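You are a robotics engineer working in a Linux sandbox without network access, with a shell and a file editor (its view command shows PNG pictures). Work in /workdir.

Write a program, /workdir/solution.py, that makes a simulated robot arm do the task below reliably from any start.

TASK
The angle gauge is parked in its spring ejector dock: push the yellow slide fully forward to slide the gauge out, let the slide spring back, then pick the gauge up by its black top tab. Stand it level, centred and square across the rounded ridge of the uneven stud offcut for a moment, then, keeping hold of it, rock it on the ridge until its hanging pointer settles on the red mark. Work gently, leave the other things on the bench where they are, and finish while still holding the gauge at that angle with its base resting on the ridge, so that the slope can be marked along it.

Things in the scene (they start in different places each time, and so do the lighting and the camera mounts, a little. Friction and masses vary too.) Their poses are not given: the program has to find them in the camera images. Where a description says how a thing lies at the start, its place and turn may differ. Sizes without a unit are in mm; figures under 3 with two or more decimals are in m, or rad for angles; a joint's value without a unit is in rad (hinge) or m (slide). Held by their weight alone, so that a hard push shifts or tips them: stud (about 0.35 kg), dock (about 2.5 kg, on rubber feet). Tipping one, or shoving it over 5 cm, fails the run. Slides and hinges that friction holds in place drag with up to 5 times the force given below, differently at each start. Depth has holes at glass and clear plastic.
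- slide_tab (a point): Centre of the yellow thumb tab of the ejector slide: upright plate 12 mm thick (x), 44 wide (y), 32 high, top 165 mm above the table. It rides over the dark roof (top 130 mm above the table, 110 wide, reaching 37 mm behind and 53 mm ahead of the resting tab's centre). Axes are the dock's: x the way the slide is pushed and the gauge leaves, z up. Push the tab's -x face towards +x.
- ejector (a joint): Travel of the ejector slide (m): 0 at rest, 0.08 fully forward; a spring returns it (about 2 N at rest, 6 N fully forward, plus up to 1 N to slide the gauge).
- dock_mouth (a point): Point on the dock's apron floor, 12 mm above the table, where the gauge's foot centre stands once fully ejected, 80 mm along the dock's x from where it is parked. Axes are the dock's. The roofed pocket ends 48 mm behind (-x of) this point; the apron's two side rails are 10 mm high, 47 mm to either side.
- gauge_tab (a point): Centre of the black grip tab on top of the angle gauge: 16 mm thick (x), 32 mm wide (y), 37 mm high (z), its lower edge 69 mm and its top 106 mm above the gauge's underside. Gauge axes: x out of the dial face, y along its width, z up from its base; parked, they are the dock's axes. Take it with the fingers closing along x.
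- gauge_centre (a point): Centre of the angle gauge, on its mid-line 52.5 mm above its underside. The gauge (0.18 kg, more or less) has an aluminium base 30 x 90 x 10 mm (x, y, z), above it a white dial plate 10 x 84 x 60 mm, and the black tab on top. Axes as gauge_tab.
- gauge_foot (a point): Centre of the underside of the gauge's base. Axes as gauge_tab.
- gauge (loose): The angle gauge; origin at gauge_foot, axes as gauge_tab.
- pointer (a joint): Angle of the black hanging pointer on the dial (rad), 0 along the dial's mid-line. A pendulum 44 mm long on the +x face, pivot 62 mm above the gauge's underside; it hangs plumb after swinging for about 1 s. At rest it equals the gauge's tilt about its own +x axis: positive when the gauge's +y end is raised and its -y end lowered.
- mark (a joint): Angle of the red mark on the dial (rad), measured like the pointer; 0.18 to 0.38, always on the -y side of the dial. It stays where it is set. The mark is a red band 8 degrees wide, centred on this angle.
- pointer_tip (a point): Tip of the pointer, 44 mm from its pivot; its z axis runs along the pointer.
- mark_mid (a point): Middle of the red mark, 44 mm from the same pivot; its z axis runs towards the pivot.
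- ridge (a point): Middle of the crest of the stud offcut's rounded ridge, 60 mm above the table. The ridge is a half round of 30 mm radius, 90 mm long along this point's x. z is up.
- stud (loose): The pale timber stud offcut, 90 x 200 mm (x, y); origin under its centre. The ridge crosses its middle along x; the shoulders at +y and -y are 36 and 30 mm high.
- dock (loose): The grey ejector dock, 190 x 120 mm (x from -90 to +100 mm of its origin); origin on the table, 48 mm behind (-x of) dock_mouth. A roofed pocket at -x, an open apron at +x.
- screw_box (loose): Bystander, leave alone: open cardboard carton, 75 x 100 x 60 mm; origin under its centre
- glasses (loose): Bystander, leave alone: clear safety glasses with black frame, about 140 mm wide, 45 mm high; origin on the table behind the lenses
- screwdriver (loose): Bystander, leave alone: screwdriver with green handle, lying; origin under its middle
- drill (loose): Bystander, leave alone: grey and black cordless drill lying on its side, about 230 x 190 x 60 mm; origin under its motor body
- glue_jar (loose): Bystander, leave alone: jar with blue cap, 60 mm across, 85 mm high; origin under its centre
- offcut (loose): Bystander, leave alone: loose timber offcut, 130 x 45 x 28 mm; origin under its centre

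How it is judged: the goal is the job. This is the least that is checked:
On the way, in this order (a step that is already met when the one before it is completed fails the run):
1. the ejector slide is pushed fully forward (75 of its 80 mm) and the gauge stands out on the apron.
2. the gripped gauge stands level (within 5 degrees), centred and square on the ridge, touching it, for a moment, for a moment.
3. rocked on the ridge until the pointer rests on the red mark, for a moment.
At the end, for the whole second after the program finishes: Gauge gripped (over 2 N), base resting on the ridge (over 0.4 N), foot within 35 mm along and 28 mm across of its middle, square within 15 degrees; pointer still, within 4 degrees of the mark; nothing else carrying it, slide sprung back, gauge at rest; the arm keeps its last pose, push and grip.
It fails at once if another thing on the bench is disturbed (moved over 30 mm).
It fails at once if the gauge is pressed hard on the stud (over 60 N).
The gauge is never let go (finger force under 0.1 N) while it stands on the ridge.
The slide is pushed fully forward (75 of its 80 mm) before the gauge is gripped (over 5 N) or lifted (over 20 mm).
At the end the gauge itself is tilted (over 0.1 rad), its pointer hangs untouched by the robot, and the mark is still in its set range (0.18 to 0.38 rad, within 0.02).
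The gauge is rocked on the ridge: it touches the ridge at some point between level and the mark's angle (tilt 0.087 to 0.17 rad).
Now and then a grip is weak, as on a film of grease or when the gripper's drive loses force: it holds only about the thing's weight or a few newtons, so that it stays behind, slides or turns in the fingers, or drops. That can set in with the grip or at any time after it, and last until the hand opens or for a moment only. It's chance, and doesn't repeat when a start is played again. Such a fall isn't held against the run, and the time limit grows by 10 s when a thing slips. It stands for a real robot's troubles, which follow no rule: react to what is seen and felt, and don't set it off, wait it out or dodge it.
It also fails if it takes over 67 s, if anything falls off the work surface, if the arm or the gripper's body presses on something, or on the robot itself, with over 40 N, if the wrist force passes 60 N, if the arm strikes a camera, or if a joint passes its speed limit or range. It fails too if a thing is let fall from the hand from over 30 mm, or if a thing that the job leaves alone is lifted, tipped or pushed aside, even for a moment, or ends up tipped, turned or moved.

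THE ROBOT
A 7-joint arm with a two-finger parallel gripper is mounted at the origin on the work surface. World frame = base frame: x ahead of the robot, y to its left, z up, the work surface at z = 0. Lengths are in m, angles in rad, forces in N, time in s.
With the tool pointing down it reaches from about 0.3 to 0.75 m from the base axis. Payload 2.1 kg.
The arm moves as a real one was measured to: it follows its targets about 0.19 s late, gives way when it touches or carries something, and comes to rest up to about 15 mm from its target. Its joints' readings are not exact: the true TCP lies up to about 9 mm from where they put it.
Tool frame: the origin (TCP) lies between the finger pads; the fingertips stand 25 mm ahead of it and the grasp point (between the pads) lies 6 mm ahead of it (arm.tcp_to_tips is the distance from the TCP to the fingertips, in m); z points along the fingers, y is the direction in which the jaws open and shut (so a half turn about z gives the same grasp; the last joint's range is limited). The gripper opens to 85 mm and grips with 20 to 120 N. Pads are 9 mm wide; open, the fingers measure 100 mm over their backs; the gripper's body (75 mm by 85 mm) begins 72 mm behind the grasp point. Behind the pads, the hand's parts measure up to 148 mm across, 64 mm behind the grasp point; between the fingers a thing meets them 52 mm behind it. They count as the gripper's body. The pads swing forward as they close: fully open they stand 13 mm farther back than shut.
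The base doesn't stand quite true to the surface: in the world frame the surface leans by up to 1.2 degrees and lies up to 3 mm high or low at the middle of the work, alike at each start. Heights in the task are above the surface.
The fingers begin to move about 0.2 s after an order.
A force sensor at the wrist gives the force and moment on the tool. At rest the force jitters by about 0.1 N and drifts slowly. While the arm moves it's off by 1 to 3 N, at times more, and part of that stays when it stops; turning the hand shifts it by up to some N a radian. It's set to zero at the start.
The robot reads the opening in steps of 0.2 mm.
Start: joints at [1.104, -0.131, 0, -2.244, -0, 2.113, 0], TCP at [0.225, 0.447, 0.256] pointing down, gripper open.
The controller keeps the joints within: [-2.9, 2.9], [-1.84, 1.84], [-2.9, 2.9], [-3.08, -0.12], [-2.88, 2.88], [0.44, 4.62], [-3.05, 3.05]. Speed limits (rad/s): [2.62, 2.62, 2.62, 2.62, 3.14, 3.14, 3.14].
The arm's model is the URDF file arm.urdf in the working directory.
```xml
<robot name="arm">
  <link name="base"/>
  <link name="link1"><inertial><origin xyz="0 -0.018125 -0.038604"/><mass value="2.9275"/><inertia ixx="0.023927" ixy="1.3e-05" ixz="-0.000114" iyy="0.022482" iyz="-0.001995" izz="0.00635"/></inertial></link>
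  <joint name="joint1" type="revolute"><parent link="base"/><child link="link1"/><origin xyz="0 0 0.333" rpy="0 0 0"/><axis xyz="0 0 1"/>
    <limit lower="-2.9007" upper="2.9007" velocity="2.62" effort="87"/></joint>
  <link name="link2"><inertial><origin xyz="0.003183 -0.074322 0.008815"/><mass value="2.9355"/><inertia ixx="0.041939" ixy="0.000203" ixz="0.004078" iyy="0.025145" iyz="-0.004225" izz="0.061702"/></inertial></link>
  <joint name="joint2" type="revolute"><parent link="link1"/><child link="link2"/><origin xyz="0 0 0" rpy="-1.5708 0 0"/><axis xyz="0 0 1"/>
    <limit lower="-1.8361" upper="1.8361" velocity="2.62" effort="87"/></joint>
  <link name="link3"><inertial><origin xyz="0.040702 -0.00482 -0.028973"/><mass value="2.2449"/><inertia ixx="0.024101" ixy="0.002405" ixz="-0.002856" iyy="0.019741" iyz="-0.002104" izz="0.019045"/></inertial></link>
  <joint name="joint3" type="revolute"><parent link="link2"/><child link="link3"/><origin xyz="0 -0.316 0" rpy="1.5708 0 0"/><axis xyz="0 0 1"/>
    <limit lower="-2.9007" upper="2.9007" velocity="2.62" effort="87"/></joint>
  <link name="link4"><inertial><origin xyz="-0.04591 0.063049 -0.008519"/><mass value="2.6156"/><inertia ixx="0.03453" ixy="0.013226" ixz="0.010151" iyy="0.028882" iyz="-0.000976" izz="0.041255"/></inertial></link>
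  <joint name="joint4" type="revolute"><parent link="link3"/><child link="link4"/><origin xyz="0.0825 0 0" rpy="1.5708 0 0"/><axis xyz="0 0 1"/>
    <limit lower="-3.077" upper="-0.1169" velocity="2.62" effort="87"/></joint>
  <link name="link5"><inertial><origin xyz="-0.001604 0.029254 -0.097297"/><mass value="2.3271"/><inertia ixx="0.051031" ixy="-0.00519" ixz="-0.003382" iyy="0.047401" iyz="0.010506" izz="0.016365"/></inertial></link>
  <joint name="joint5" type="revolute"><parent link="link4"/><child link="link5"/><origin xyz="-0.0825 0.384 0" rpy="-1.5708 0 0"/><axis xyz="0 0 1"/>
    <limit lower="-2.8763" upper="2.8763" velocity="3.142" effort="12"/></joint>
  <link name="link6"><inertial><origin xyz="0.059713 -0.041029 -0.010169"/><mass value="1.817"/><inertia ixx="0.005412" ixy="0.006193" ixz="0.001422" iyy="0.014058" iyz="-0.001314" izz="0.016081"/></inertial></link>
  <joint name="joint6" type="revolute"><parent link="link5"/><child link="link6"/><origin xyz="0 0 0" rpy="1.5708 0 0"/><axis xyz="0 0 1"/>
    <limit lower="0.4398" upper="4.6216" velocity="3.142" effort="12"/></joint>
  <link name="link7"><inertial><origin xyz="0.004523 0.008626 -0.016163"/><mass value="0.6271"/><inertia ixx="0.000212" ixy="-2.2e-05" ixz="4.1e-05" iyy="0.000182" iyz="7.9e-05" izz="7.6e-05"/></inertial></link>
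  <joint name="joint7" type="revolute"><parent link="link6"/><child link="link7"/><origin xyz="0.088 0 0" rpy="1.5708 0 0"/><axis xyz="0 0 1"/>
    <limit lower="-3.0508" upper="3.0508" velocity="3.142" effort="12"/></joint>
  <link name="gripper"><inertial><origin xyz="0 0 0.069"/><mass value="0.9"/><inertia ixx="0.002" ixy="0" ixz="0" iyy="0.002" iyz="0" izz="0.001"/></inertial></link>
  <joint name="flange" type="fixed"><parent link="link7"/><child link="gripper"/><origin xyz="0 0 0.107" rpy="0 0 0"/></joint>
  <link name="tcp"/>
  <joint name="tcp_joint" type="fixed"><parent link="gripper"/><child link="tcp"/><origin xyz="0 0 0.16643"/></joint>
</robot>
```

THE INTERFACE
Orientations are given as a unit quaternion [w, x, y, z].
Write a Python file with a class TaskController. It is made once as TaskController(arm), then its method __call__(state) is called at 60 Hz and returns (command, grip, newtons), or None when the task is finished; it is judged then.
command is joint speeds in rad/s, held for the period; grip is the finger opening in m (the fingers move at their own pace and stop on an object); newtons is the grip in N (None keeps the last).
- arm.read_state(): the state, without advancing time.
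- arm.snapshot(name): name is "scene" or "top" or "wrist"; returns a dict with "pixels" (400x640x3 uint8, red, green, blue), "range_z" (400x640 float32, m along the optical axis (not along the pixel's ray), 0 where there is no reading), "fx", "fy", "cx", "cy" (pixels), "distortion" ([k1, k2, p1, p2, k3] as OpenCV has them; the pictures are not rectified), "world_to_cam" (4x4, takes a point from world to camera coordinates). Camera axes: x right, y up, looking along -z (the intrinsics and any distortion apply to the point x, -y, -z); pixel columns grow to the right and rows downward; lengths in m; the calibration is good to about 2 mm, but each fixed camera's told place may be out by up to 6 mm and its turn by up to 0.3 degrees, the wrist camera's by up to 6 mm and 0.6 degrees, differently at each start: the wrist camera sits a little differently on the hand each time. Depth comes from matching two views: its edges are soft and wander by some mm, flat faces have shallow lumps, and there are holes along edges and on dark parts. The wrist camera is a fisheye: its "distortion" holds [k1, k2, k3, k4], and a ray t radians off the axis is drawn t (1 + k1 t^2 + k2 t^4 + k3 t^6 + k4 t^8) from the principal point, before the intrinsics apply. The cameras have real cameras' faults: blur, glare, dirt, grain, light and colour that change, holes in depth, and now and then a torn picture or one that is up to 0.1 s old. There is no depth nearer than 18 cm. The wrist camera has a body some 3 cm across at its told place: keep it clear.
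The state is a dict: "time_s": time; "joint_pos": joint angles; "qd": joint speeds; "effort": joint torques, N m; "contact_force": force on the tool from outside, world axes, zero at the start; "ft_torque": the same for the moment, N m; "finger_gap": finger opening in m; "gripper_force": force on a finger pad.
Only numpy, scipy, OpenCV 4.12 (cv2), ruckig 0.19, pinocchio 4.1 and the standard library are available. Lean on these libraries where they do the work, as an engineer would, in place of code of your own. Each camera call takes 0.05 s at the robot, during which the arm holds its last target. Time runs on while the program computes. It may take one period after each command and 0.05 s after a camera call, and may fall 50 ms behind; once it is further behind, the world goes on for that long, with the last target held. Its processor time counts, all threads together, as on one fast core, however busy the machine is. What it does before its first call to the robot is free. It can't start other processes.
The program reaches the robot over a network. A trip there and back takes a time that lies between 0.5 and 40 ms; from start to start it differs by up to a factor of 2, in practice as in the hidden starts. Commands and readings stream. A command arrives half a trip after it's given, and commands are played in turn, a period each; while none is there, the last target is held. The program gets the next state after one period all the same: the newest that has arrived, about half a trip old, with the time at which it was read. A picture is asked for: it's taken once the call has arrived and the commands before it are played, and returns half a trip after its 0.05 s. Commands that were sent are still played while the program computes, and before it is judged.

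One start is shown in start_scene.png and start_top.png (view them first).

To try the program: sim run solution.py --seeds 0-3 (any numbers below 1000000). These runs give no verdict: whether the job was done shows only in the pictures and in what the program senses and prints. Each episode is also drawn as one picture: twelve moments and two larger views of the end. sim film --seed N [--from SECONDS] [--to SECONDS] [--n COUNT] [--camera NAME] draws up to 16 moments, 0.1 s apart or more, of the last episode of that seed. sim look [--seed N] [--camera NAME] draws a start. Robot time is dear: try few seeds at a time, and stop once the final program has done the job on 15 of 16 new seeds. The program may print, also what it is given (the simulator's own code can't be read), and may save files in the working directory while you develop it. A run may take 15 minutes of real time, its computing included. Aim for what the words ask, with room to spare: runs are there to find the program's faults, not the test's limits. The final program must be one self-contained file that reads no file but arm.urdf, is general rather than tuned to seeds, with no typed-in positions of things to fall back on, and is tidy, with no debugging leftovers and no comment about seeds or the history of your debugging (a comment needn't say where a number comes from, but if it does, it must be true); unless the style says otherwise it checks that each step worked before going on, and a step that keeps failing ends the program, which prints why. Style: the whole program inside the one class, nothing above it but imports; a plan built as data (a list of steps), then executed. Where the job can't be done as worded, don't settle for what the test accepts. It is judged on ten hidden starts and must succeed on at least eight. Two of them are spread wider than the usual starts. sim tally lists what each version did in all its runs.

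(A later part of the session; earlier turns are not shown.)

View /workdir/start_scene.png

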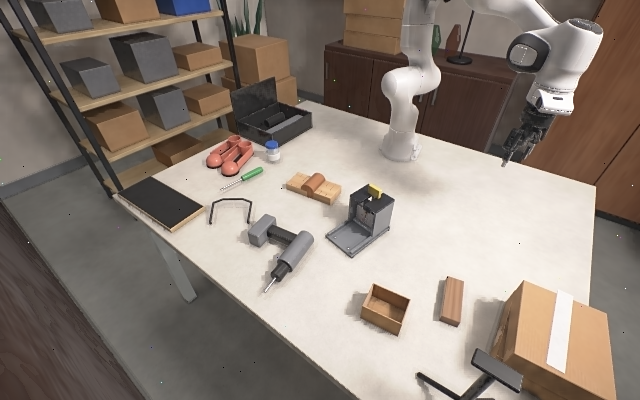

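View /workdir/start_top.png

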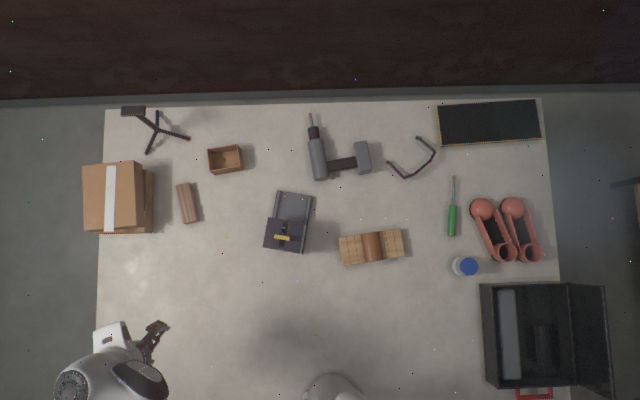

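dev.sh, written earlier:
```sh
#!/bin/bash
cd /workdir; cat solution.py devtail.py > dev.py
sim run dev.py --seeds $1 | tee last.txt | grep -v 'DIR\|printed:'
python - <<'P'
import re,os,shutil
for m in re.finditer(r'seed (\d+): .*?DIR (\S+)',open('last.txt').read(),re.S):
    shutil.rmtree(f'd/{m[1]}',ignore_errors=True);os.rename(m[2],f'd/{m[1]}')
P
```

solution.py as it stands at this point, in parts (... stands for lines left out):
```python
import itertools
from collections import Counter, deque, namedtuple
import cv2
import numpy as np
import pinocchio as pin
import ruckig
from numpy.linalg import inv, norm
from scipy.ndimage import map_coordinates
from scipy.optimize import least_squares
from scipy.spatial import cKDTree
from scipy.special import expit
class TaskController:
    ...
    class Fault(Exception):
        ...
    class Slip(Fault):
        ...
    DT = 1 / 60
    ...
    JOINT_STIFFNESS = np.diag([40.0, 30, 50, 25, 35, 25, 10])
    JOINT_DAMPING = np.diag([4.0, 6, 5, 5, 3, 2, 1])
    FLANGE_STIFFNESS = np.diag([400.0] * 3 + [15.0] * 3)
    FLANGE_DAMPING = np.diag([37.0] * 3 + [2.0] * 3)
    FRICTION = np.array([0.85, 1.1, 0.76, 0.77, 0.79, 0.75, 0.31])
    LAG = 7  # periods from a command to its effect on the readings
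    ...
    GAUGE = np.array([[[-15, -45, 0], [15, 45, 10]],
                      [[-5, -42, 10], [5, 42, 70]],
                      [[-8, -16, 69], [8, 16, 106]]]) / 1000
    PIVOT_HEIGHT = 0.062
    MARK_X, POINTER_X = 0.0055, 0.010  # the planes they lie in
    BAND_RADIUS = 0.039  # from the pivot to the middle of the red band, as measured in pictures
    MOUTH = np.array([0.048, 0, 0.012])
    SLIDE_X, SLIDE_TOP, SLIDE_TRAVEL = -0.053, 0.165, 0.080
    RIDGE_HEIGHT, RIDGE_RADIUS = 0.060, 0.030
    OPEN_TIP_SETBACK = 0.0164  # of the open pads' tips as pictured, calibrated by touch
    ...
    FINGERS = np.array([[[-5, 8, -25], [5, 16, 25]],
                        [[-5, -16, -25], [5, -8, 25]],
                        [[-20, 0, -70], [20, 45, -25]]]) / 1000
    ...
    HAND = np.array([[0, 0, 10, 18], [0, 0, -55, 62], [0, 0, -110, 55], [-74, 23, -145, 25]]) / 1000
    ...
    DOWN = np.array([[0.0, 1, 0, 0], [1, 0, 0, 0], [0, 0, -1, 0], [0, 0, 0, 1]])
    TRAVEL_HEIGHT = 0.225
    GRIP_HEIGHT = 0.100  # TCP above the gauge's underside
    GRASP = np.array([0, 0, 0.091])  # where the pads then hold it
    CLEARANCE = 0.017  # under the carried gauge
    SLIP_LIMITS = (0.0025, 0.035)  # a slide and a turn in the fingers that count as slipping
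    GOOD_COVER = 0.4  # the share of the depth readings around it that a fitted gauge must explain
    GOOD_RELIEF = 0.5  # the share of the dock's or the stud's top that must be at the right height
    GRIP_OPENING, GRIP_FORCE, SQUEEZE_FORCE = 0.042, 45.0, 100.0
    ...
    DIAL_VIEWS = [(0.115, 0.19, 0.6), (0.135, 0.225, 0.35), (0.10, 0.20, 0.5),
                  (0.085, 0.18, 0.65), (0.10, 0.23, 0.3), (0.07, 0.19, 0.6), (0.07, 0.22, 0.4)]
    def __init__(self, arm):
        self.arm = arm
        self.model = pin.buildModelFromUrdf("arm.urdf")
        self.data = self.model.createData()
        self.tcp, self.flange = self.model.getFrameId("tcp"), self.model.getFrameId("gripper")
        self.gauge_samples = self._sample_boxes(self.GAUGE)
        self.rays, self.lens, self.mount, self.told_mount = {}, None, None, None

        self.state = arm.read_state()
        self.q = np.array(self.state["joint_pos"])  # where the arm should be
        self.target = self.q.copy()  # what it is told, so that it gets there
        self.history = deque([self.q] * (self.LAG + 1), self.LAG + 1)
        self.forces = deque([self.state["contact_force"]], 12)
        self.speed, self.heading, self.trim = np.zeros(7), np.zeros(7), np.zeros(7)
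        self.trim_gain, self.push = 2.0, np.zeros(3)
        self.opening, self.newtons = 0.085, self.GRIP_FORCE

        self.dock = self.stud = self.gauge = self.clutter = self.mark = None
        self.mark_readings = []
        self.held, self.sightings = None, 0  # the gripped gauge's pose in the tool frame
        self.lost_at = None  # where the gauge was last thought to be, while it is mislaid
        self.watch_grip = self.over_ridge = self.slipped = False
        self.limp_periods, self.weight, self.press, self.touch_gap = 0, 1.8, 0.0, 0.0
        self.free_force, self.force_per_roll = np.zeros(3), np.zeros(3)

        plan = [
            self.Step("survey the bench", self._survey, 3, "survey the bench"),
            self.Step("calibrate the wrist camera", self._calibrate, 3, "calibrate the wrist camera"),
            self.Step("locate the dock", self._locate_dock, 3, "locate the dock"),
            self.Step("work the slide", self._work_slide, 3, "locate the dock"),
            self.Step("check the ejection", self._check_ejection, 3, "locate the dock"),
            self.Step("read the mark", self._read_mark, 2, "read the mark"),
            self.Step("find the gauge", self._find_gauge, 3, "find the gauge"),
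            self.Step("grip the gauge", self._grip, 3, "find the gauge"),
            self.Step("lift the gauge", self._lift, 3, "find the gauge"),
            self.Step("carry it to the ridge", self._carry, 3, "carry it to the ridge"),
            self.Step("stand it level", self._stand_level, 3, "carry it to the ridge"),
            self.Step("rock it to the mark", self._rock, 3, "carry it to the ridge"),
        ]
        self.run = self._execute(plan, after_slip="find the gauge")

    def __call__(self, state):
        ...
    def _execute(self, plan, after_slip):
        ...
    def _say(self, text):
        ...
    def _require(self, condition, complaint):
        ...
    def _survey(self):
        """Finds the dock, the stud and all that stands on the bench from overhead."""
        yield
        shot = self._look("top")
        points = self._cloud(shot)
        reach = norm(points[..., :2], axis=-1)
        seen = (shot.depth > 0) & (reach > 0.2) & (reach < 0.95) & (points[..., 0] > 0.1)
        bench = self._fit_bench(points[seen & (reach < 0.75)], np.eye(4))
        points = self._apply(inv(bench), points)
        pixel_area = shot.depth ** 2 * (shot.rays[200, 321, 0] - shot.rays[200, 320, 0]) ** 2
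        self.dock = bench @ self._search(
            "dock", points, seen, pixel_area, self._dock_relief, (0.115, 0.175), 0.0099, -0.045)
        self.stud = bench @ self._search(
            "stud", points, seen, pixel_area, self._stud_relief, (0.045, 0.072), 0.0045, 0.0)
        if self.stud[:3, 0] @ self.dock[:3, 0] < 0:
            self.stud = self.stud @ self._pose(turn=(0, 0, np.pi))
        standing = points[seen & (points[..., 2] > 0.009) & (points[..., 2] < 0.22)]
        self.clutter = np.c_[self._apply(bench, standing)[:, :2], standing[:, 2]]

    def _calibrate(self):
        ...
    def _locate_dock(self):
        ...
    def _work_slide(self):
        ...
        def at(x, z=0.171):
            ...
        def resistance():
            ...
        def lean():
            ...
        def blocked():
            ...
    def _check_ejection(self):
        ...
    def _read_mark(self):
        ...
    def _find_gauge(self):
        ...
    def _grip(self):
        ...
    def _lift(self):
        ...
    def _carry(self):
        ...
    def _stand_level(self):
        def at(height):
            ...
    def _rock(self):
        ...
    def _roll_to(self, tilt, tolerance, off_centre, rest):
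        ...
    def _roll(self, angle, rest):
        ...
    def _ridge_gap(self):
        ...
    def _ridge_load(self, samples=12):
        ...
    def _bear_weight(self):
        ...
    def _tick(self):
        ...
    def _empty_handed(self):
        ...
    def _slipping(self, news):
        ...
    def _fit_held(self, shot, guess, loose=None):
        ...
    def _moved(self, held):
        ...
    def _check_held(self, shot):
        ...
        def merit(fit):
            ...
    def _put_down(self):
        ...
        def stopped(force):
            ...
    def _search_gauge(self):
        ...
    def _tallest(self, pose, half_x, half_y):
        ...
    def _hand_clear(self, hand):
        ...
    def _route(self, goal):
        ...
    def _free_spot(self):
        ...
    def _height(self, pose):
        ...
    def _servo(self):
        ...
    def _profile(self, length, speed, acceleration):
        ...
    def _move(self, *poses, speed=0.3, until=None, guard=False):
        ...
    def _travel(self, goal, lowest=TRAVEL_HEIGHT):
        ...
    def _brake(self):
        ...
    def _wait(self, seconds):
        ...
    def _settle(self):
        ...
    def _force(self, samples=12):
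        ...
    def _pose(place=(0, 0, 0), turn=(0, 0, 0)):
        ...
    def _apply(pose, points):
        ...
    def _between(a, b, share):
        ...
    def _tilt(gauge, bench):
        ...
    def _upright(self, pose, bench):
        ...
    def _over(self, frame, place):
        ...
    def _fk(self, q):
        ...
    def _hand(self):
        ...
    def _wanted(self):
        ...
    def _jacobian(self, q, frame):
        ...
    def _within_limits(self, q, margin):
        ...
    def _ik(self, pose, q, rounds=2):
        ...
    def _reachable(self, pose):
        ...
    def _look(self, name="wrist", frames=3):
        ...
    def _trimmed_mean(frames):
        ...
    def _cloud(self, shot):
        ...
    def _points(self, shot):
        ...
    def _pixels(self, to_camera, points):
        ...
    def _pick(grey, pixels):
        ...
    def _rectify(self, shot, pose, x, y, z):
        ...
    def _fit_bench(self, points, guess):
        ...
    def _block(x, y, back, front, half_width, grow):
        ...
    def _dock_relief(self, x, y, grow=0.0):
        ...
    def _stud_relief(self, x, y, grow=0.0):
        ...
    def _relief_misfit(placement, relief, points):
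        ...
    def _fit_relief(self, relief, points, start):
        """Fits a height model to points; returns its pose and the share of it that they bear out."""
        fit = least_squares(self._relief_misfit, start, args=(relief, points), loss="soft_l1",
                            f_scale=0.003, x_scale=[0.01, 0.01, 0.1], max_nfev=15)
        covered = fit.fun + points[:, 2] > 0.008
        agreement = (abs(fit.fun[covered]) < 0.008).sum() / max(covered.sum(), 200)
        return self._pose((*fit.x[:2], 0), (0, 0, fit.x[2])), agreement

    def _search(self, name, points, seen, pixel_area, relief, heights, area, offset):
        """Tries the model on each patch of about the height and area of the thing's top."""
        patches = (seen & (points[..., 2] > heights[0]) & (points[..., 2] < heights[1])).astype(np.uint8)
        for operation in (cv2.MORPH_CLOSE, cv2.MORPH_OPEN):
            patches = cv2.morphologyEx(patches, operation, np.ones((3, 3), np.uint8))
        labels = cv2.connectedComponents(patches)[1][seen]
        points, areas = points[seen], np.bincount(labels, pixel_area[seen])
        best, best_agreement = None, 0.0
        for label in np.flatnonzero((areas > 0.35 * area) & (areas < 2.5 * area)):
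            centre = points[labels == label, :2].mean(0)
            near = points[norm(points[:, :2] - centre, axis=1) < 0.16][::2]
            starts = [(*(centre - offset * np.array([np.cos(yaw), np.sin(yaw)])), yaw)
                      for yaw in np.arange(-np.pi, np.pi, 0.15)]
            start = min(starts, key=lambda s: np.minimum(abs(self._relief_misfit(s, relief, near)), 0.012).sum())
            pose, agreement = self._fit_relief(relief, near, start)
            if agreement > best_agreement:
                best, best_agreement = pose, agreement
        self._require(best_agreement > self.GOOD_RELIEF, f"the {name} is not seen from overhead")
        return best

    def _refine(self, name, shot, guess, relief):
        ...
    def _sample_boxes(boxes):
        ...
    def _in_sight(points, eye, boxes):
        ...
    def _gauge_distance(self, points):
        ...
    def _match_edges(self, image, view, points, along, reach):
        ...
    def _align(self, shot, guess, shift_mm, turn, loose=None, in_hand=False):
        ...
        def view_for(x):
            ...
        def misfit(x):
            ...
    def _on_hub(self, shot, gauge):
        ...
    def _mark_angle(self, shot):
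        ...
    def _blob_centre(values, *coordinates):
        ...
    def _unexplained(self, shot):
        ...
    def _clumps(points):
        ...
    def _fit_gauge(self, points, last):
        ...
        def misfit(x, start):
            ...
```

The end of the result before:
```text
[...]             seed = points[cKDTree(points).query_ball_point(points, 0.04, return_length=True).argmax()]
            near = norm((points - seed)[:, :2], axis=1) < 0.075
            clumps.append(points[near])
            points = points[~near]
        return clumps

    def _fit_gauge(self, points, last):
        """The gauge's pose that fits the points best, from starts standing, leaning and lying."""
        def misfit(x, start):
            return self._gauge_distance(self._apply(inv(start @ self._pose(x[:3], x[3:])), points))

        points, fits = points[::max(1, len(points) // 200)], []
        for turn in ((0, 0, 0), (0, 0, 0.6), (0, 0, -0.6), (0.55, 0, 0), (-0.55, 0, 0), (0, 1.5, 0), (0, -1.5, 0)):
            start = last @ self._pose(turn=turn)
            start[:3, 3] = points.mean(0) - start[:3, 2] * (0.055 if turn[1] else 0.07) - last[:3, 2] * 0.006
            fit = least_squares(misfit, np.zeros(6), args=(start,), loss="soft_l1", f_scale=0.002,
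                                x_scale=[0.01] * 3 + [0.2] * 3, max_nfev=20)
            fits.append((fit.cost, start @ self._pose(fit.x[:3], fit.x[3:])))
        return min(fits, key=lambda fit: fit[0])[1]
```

```bash
cd /workdir; python - <<'E'
s=open('solution.py').read()
def rep(a,b):
    global s
    assert s.count(a)==1,a
    s=s.replace(a,b)
rep('''self._search(
            "dock", points, seen, pixel_area, self._dock_relief, (0.115, 0.175), 0.0099, -0.045)''','''self._spot_overhead("dock", points, seen, pixel_area, self._dock_relief,
                                                heights=(0.115, 0.175), area=0.09 * 0.11, offset=-0.045)''')
rep('''self._search(
            "stud", points, seen, pixel_area, self._stud_relief, (0.045, 0.072), 0.0045, 0.0)''','''self._spot_overhead("stud", points, seen, pixel_area, self._stud_relief,
                                                heights=(0.045, 0.072), area=0.09 * 0.05, offset=0.0)''')
rep('''    def _search(self, name''','''    def _spot_overhead(self, name''')
rep('''"""Tries the model on each patch of about the height and area of the thing's top."""''','''"""Tries the model on each patch like the thing's top, which lies `offset` ahead of its origin."""''')
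rep('''        self.speed, self.heading, self.trim = np.zeros(7), np.zeros(7), np.zeros(7)
        self.trim_gain, self.push = 2.0, np.zeros(3)
''','''        self.speed, self.heading = np.zeros(7), np.zeros(7)  # how fast, and which way, joints are urged
        self.trim, self.trim_gain = np.zeros(7), 2.0  # integral torque, and its rate
        self.push = np.zeros(3)  # force that the hand is to exert
''')
rep('''        self.dock = self.stud = self.gauge = self.clutter = self.mark = None
        self.mark_readings = []
''','''        self.dock = self.stud = self.gauge = None  # the gauge's pose is where it last stood
        self.clutter = None  # x, y and height of everything on the bench
        self.mark, self.mark_readings = None, []
''')
rep('''        self.free_force, self.force_per_roll = np.zeros(3), np.zeros(3)
''','''        self.free_force = np.zeros(3)  # the force reading when nothing is touched
        self.force_per_roll = np.zeros(3)  # how that reading shifts as the hand rolls
''')
open('solution.py','w').write(s)
E
awk 'length>120' solution.py; sim run solution.py --seeds 101-108 | tee f1.txt | grep -v 'printed:\|drawn'
```

```text
seed 101: ran (37.38 s, 0.19 s of it while the program computed)
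  peaks (forces smoothed over 0.04 s; joint_speed as a share of its limit): {'wrist_N': 9.32, 'joint_speed': 0.4}
     10.2 s  slide stopped at 79.5 mm
     15.0 s  mark read as [15.  15.1] degrees
     19.8 s  'lift the gauge' failed: the grip has fallen to 10 N
     31.9 s  tilt 0.0 degrees, 1 mm off centre, 3.0 N on the ridge
     35.9 s  tilt 15.2 degrees, 1 mm off centre, 3.0 N on the ridge
     36.1 s  done: holding the gauge on the ridge with its pointer on the mark
seed 102: ran (34.48 s, 0.18 s of it while the program computed)
  peaks (forces smoothed over 0.04 s; joint_speed as a share of its limit): {'wrist_N': 9.84, 'joint_speed': 0.4}
     10.9 s  slide stopped at 80.4 mm
     15.7 s  mark read as [16.8 17.2] degrees
     28.8 s  tilt -0.0 degrees, 1 mm off centre, 2.7 N on the ridge
     33.0 s  tilt 17.0 degrees, 1 mm off centre, 2.6 N on the ridge
     33.2 s  done: holding the gauge on the ridge with its pointer on the mark
seed 103: ran (32.64 s, 0.18 s of it while the program computed)
  peaks (forces smoothed over 0.04 s; joint_speed as a share of its limit): {'wrist_N': 9.34, 'joint_speed': 0.39}
     10.3 s  slide stopped at 80.6 mm
     15.2 s  mark read as [17.5 17.6] degrees
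     26.9 s  tilt 0.1 degrees, 1 mm off centre, 2.2 N on the ridge
     31.1 s  tilt 17.6 degrees, 1 mm off centre, 2.7 N on the ridge
     31.3 s  done: holding the gauge on the ridge with its pointer on the mark
seed 104: ran (32.92 s, 0.16 s of it while the program computed)
  peaks (forces smoothed over 0.04 s; joint_speed as a share of its limit): {'wrist_N': 9.91, 'joint_speed': 0.4}
      9.4 s  slide stopped at 79.9 mm
     14.2 s  mark read as [18.5 18.1] degrees
     27.1 s  tilt 0.2 degrees, 1 mm off centre, 2.6 N on the ridge
     31.4 s  tilt 18.5 degrees, 1 mm off centre, 2.7 N on the ridge
     31.6 s  done: holding the gauge on the ridge with its pointer on the mark
seed 105: ran (31.21 s, 0.18 s of it while the program computed)
  peaks (forces smoothed over 0.04 s; joint_speed as a share of its limit): {'wrist_N': 11.09, 'joint_speed': 0.42}
      9.4 s  slide stopped at 79.9 mm
     14.3 s  mark read as [13.2 13.1] degrees
     25.9 s  tilt -0.1 degrees, 0 mm off centre, 2.6 N on the ridge
     29.7 s  tilt 13.0 degrees, 1 mm off centre, 2.5 N on the ridge
     29.9 s  done: holding the gauge on the ridge with its pointer on the mark
seed 106: ran (33.08 s, 0.15 s of it while the program computed)
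  peaks (forces smoothed over 0.04 s; joint_speed as a share of its limit): {'wrist_N': 11.05, 'joint_speed': 0.35}
     10.6 s  slide stopped at 80.4 mm
     15.4 s  mark read as [11.2 10.7] degrees
     28.0 s  tilt -0.0 degrees, 0 mm off centre, 2.9 N on the ridge
     31.6 s  tilt 10.8 degrees, 0 mm off centre, 3.2 N on the ridge
     31.8 s  done: holding the gauge on the ridge with its pointer on the mark
seed 107: ran (36.03 s, 0.14 s of it while the program computed)
  peaks (forces smoothed over 0.04 s; joint_speed as a share of its limit): {'wrist_N': 10.08, 'joint_speed': 0.37}
      9.4 s  slide stopped at 79.9 mm
     14.2 s  mark read as [10.6 10.5] degrees
     18.8 s  'lift the gauge' failed: the grip has fallen to 8 N
     31.0 s  tilt 0.1 degrees, 0 mm off centre, 2.4 N on the ridge
     34.5 s  tilt 10.4 degrees, 1 mm off centre, 2.2 N on the ridge
     34.7 s  done: holding the gauge on the ridge with its pointer on the mark
seed 108: ran (33.25 s, 0.17 s of it while the program computed)
  peaks (forces smoothed over 0.04 s; joint_speed as a share of its limit): {'wrist_N': 10.12, 'joint_speed': 0.45}
      9.5 s  slide stopped at 80.5 mm
     14.7 s  mark read as [11.3 11.2] degrees
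     28.1 s  tilt -0.1 degrees, 1 mm off centre, 2.9 N on the ridge
     31.7 s  tilt 11.3 degrees, 0 mm off centre, 2.7 N on the ridge
     31.9 s  done: holding the gauge on the ridge with its pointer on the mark
8 run
```

```bash
cd /workdir; sim run solution.py --seeds 109-116 | tee f2.txt | grep -v 'printed:\|drawn'; python - <<'E'
import re,cv2,numpy as np
P=re.findall(r'seed (\d+) drawn, picture: (\S+)',open('f1.txt').read()+open('f2.txt').read());ims=[]
for s,p in P:
    im=cv2.imread(p);a=cv2.resize(im[830:970,255:375],None,fx=1.6,fy=1.6,interpolation=cv2.INTER_CUBIC);b=cv2.resize(im[490:630,980:1130],(208,224),interpolation=cv2.INTER_CUBIC)
    t=np.hstack([a,b]);cv2.putText(t,s,(3,18),0,.6,(0,0,255),2);ims.append(t)
cv2.imwrite('m.png',np.vstack([np.hstack(ims[i:i+4]) for i in range(0,16,4)]));print(P[0])
E
```

View /workdir/m.png

```text
seed 109: ran (32.57 s, 0.18 s of it while the program computed)
  peaks (forces smoothed over 0.04 s; joint_speed as a share of its limit): {'wrist_N': 10.12, 'joint_speed': 0.48}
      9.7 s  slide stopped at 80.8 mm
     14.4 s  mark read as [19.5 19.7] degrees
     26.6 s  tilt -0.1 degrees, 1 mm off centre, 3.0 N on the ridge
     31.0 s  tilt 19.7 degrees, 0 mm off centre, 3.1 N on the ridge
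     31.2 s  done: holding the gauge on the ridge with its pointer on the mark
seed 110: ran (32.22 s, 0.15 s of it while the program computed)
  peaks (forces smoothed over 0.04 s; joint_speed as a share of its limit): {'wrist_N': 11.78, 'joint_speed': 0.42}
     10.6 s  slide stopped at 80.6 mm
     15.0 s  mark read as [17.5 17.4] degrees
     26.5 s  tilt -0.2 degrees, 1 mm off centre, 2.9 N on the ridge
     30.7 s  tilt 17.5 degrees, 1 mm off centre, 3.0 N on the ridge
     30.9 s  done: holding the gauge on the ridge with its pointer on the mark
seed 111: ran (32.85 s, 0.17 s of it while the program computed)
  peaks (forces smoothed over 0.04 s; joint_speed as a share of its limit): {'wrist_N': 15.48, 'joint_speed': 0.4}
     10.9 s  slide stopped at 81.6 mm
     15.3 s  mark read as [19.2 18.6] degrees
     26.9 s  tilt -0.1 degrees, 0 mm off centre, 2.6 N on the ridge
     31.3 s  tilt 18.7 degrees, 1 mm off centre, 2.6 N on the ridge
     31.5 s  done: holding the gauge on the ridge with its pointer on the mark
seed 112: ran (31.6 s, 0.16 s of it while the program computed)
  peaks (forces smoothed over 0.04 s; joint_speed as a share of its limit): {'wrist_N': 10.37, 'joint_speed': 0.39}
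      9.6 s  slide stopped at 80.2 mm
     14.3 s  mark read as [18.8 19.5] degrees
     25.7 s  tilt -0.1 degrees, 0 mm off centre, 2.2 N on the ridge
     30.1 s  tilt 19.4 degrees, 0 mm off centre, 2.1 N on the ridge
     30.3 s  done: holding the gauge on the ridge with its pointer on the mark
seed 113: ran (31.72 s, 0.17 s of it while the program computed)
  peaks (forces smoothed over 0.04 s; joint_speed as a share of its limit): {'wrist_N': 9.08, 'joint_speed': 0.43}
      9.5 s  slide stopped at 80.6 mm
     14.3 s  mark read as [11.8 12. ] degrees
     26.6 s  tilt 0.2 degrees, 1 mm off centre, 3.3 N on the ridge
     30.2 s  tilt 12.0 degrees, 1 mm off centre, 3.0 N on the ridge
     30.4 s  done: holding the gauge on the ridge with its pointer on the mark
seed 114: ran (32.38 s, 0.18 s of it while the program computed)
  peaks (forces smoothed over 0.04 s; joint_speed as a share of its limit): {'wrist_N': 9.15, 'joint_speed': 0.33}
     10.6 s  slide stopped at 80.0 mm
     15.5 s  mark read as [11.7 11.2] degrees
     27.3 s  tilt -0.1 degrees, 1 mm off centre, 2.8 N on the ridge
     30.9 s  tilt 11.3 degrees, 1 mm off centre, 2.9 N on the ridge
     31.1 s  done: holding the gauge on the ridge with its pointer on the mark
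seed 115: ran (33.22 s, 0.17 s of it while the program computed)
  peaks (forces smoothed over 0.04 s; joint_speed as a share of its limit): {'wrist_N': 9.86, 'joint_speed': 0.32}
     10.8 s  slide stopped at 80.4 mm
     15.7 s  mark read as [11.2 11. ] degrees
     28.2 s  tilt 0.2 degrees, 0 mm off centre, 1.9 N on the ridge
     31.7 s  tilt 11.0 degrees, 1 mm off centre, 2.4 N on the ridge
     31.9 s  done: holding the gauge on the ridge with its pointer on the mark
seed 116: ran (32.59 s, 0.23 s of it while the program computed)
  peaks (forces smoothed over 0.04 s; joint_speed as a share of its limit): {'wrist_N': 8.88, 'joint_speed': 0.38}
      9.6 s  slide stopped at 80.9 mm
     14.6 s  mark read as [18.3 18.7] degrees
     26.8 s  tilt -0.0 degrees, 0 mm off centre, 2.7 N on the ridge
     31.1 s  tilt 18.5 degrees, 1 mm off centre, 2.6 N on the ridge
     31.3 s  done: holding the gauge on the ridge with its pointer on the mark
8 run
('101', '/workdir/pics/film_35_101.png')
```

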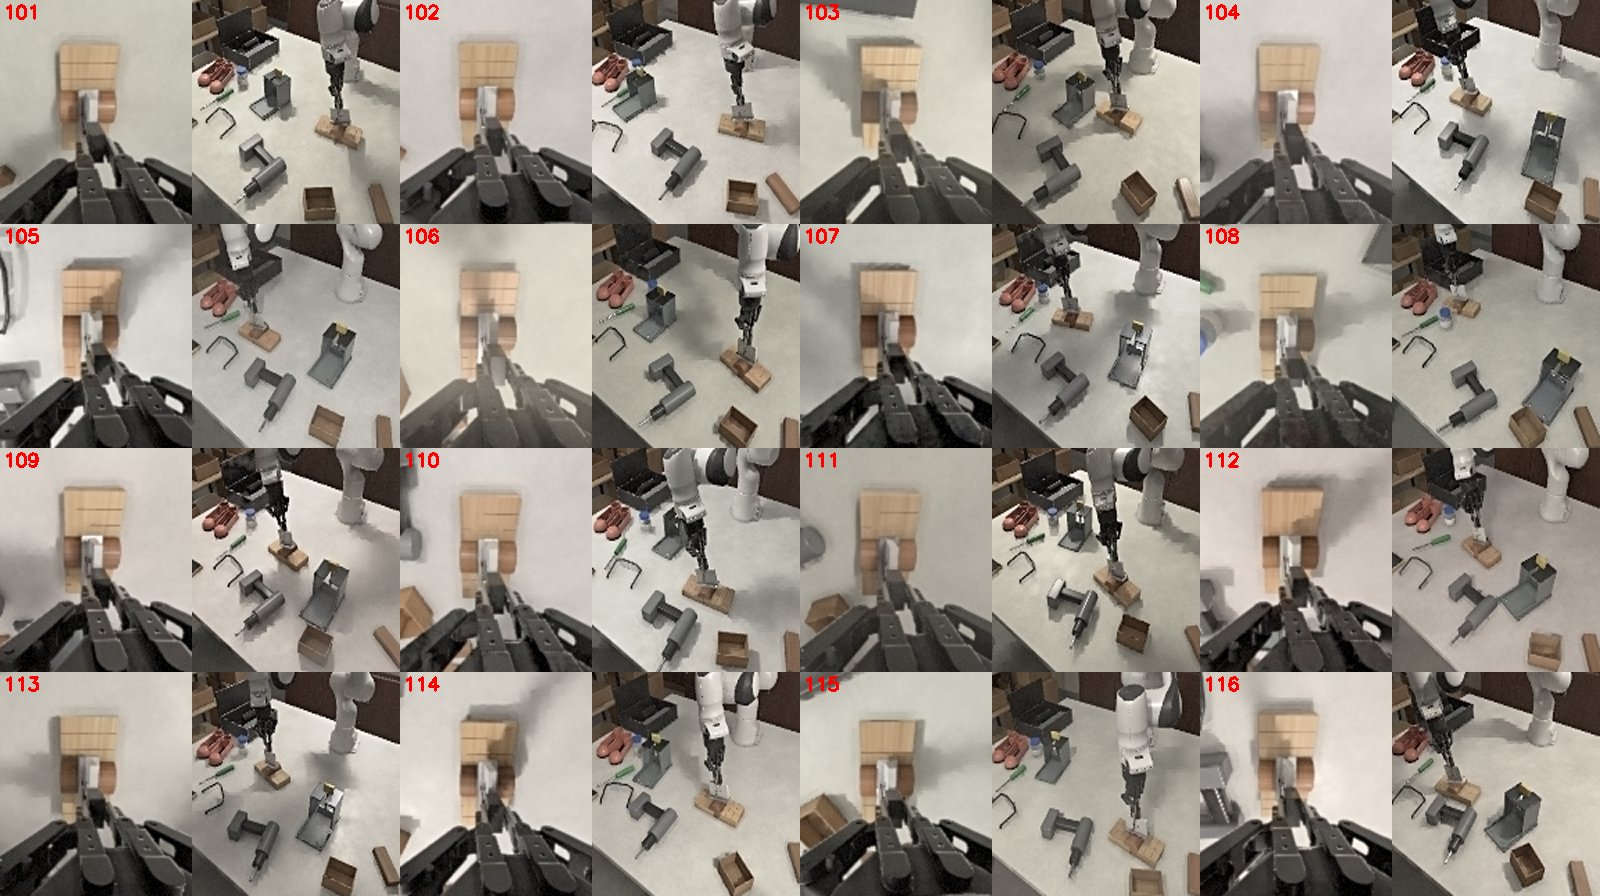

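```bash
cd /workdir; python - <<'E'
import re,cv2,numpy as np
P=re.findall(r'seed (\d+) drawn, picture: (\S+)',open('f1.txt').read()+open('f2.txt').read());ims=[]
for s,p in P:
    im=cv2.imread(p);a=cv2.cvtColor(im[0:225,0:300],6);b=cv2.cvtColor(im[450:675,900:1200],6)
    t=cv2.resize(np.dstack([a,a,b])[35:225,50:290],(400,316),interpolation=cv2.INTER_CUBIC);cv2.putText(t,s,(3,18),0,.6,(0,255,255),2);ims.append(t)
cv2.imwrite('m.png',np.vstack([np.hstack(ims[i:i+4]) for i in range(0,16,4)]))
E
sim film --seed 111 --from 5.5 --to 10.5 --n 12 --camera wrist; sim tally | tail -30
```

View /workdir/m.png

```text
picture: /workdir/pics/part_1_111.png
versions 1-2: 3 runs
version 3, ex2.py: 3 runs, on seeds 3-5; peak wrist force 14 N, highest fall 0 mm, largest shift of a thing to be left alone 0 mm
version 4, dev.py: 4 runs, on seeds 6-9; peak wrist force 10 N, highest fall 0 mm, largest shift of a thing to be left alone 0 mm
version 5, dev.py: 6 runs, on seeds 9-14; peak wrist force 10 N, highest fall 0 mm, largest shift of a thing to be left alone 0 mm
version 6, dev_inj.py: 1 runs, on seeds 15; peak wrist force 9 N, highest fall 0 mm, largest shift of a thing to be left alone 0 mm
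version 7, dev_inj.py: 1 runs, on seeds 16; peak wrist force 10 N, highest fall 59 mm, largest shift of a thing to be left alone 0 mm
version 8, dev_inj.py: 1 runs, on seeds 16; peak wrist force 10 N, highest fall 30 mm, largest shift of a thing to be left alone 0 mm
version 9, dev_inj.py: 1 runs, on seeds 17; peak wrist force 10 N, highest fall 0 mm, largest shift of a thing to be left alone 0 mm
version 10, dev_inj.py: 1 runs, on seeds 18; peak wrist force 11 N, highest fall 59 mm, largest shift of a thing to be left alone 0 mm
version 11, dev_inj.py: 1 runs, on seeds 19; peak wrist force 10 N, highest fall 0 mm, largest shift of a thing to be left alone 0 mm
version 12, dev_inj.py: 1 runs, on seeds 20; peak wrist force 9 N, highest fall 28 mm, largest shift of a thing to be left alone 0 mm
version 13, dev_touch.py: 4 runs, on seeds 10-13; peak wrist force 6 N, highest fall 0 mm, largest shift of a thing to be left alone 0 mm
version 14, solution.py as it stands: 16 runs, on seeds 101-116; peak wrist force 16 N, highest fall 0 mm, largest shift of a thing to be left alone 0 mm
```

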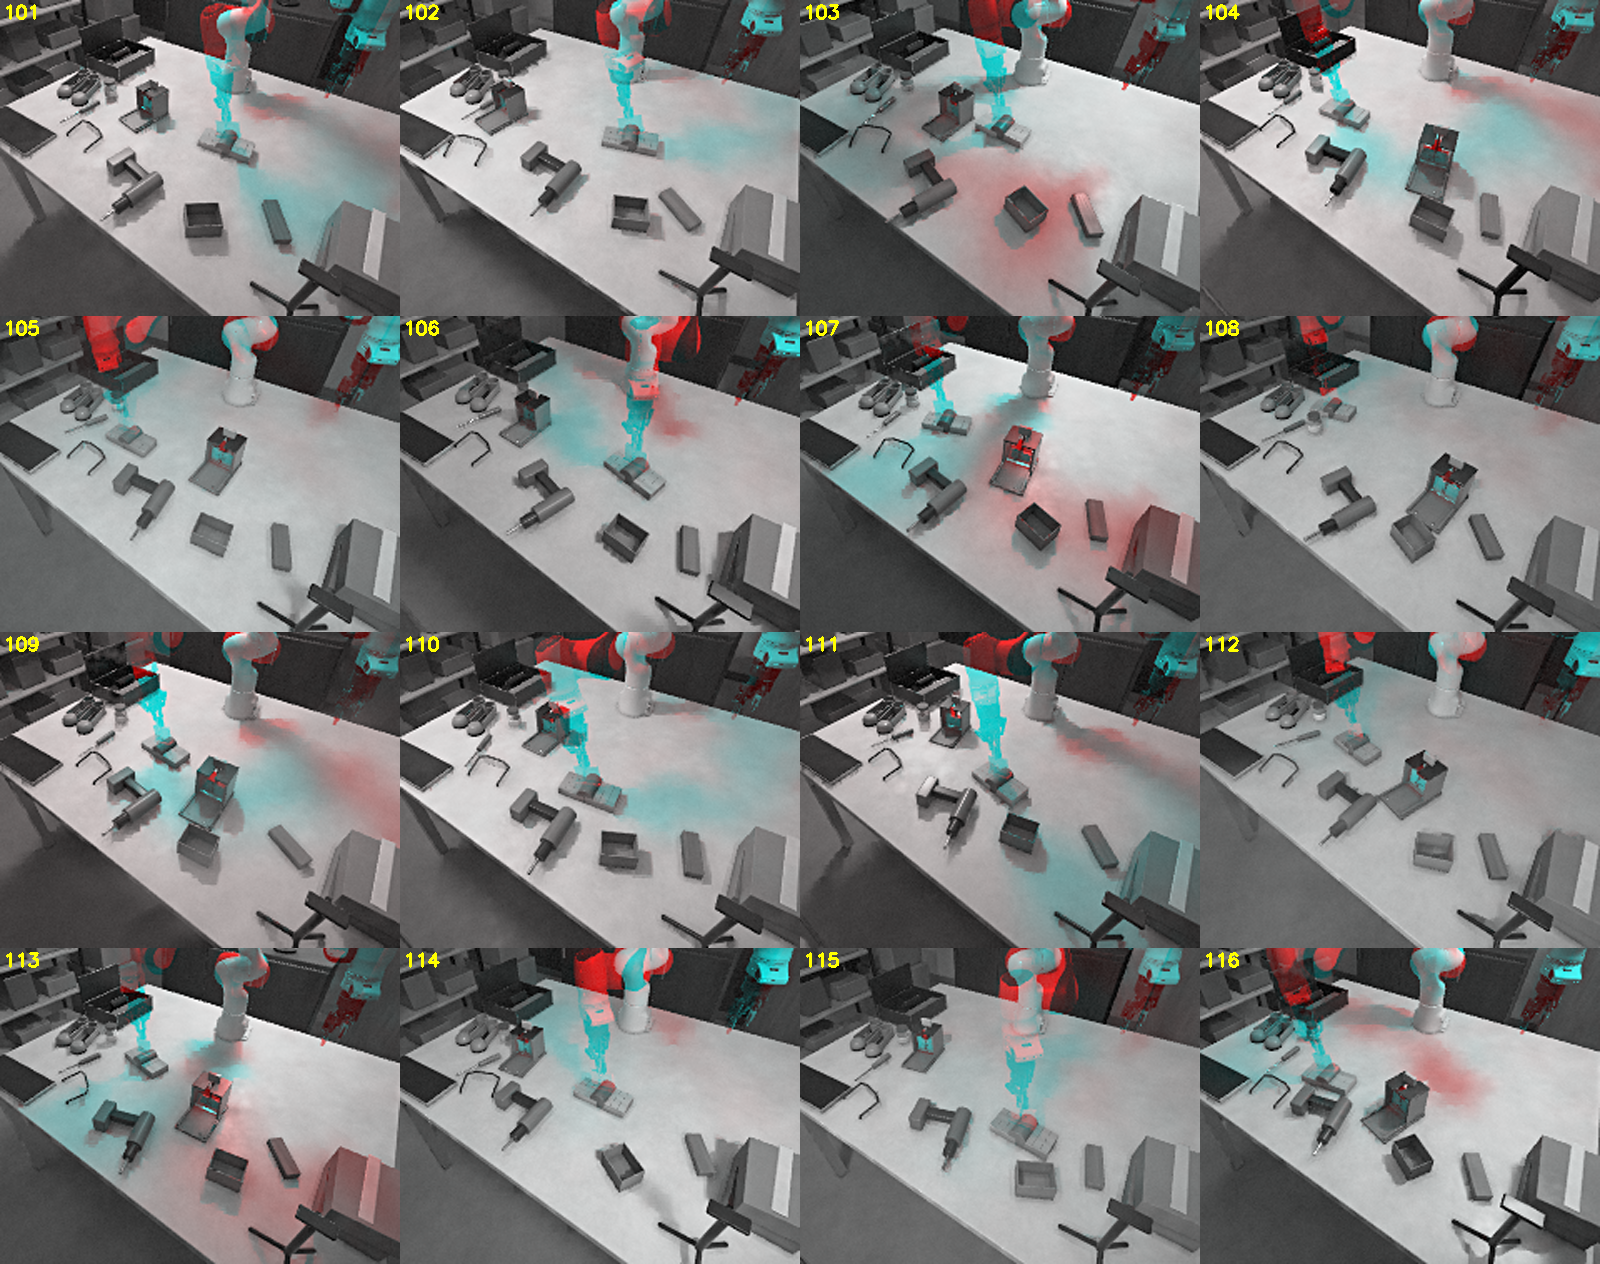

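View /workdir/pics/part_1_111.png

```bash
cd /workdir; rm -rf d __pycache__ dev*.py dev.sh inj.* ex?.py t[0-9]*.py sol_dbg.py al.py loc.py off.py u.py ver*.py sh.py pl.py sal.py idn.py probe.py m*.png R.npy last.txt f?.txt; ls; grep -n -i 'seed\|debug\|dbg\|open(' solution.py; sim tally | tail -1
```

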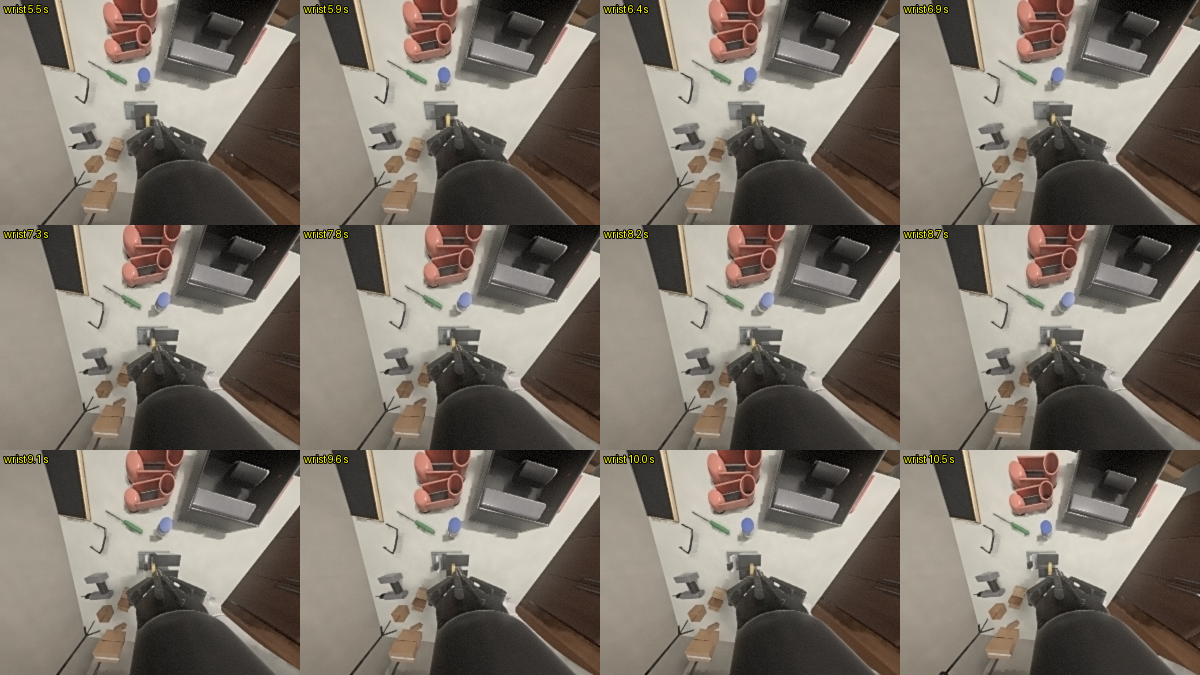

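```text
arm.urdf
pics
solution.py
start_scene.png
start_top.png
971:            seed = points[cKDTree(points).query_ball_point(points, 0.04, return_length=True).argmax()]
972:            near = norm((points - seed)[:, :2], axis=1) < 0.075
version 14, solution.py as it stands: 16 runs, on seeds 101-116; peak wrist force 16 N, highest fall 0 mm, largest shift of a thing to be left alone 0 mm
```

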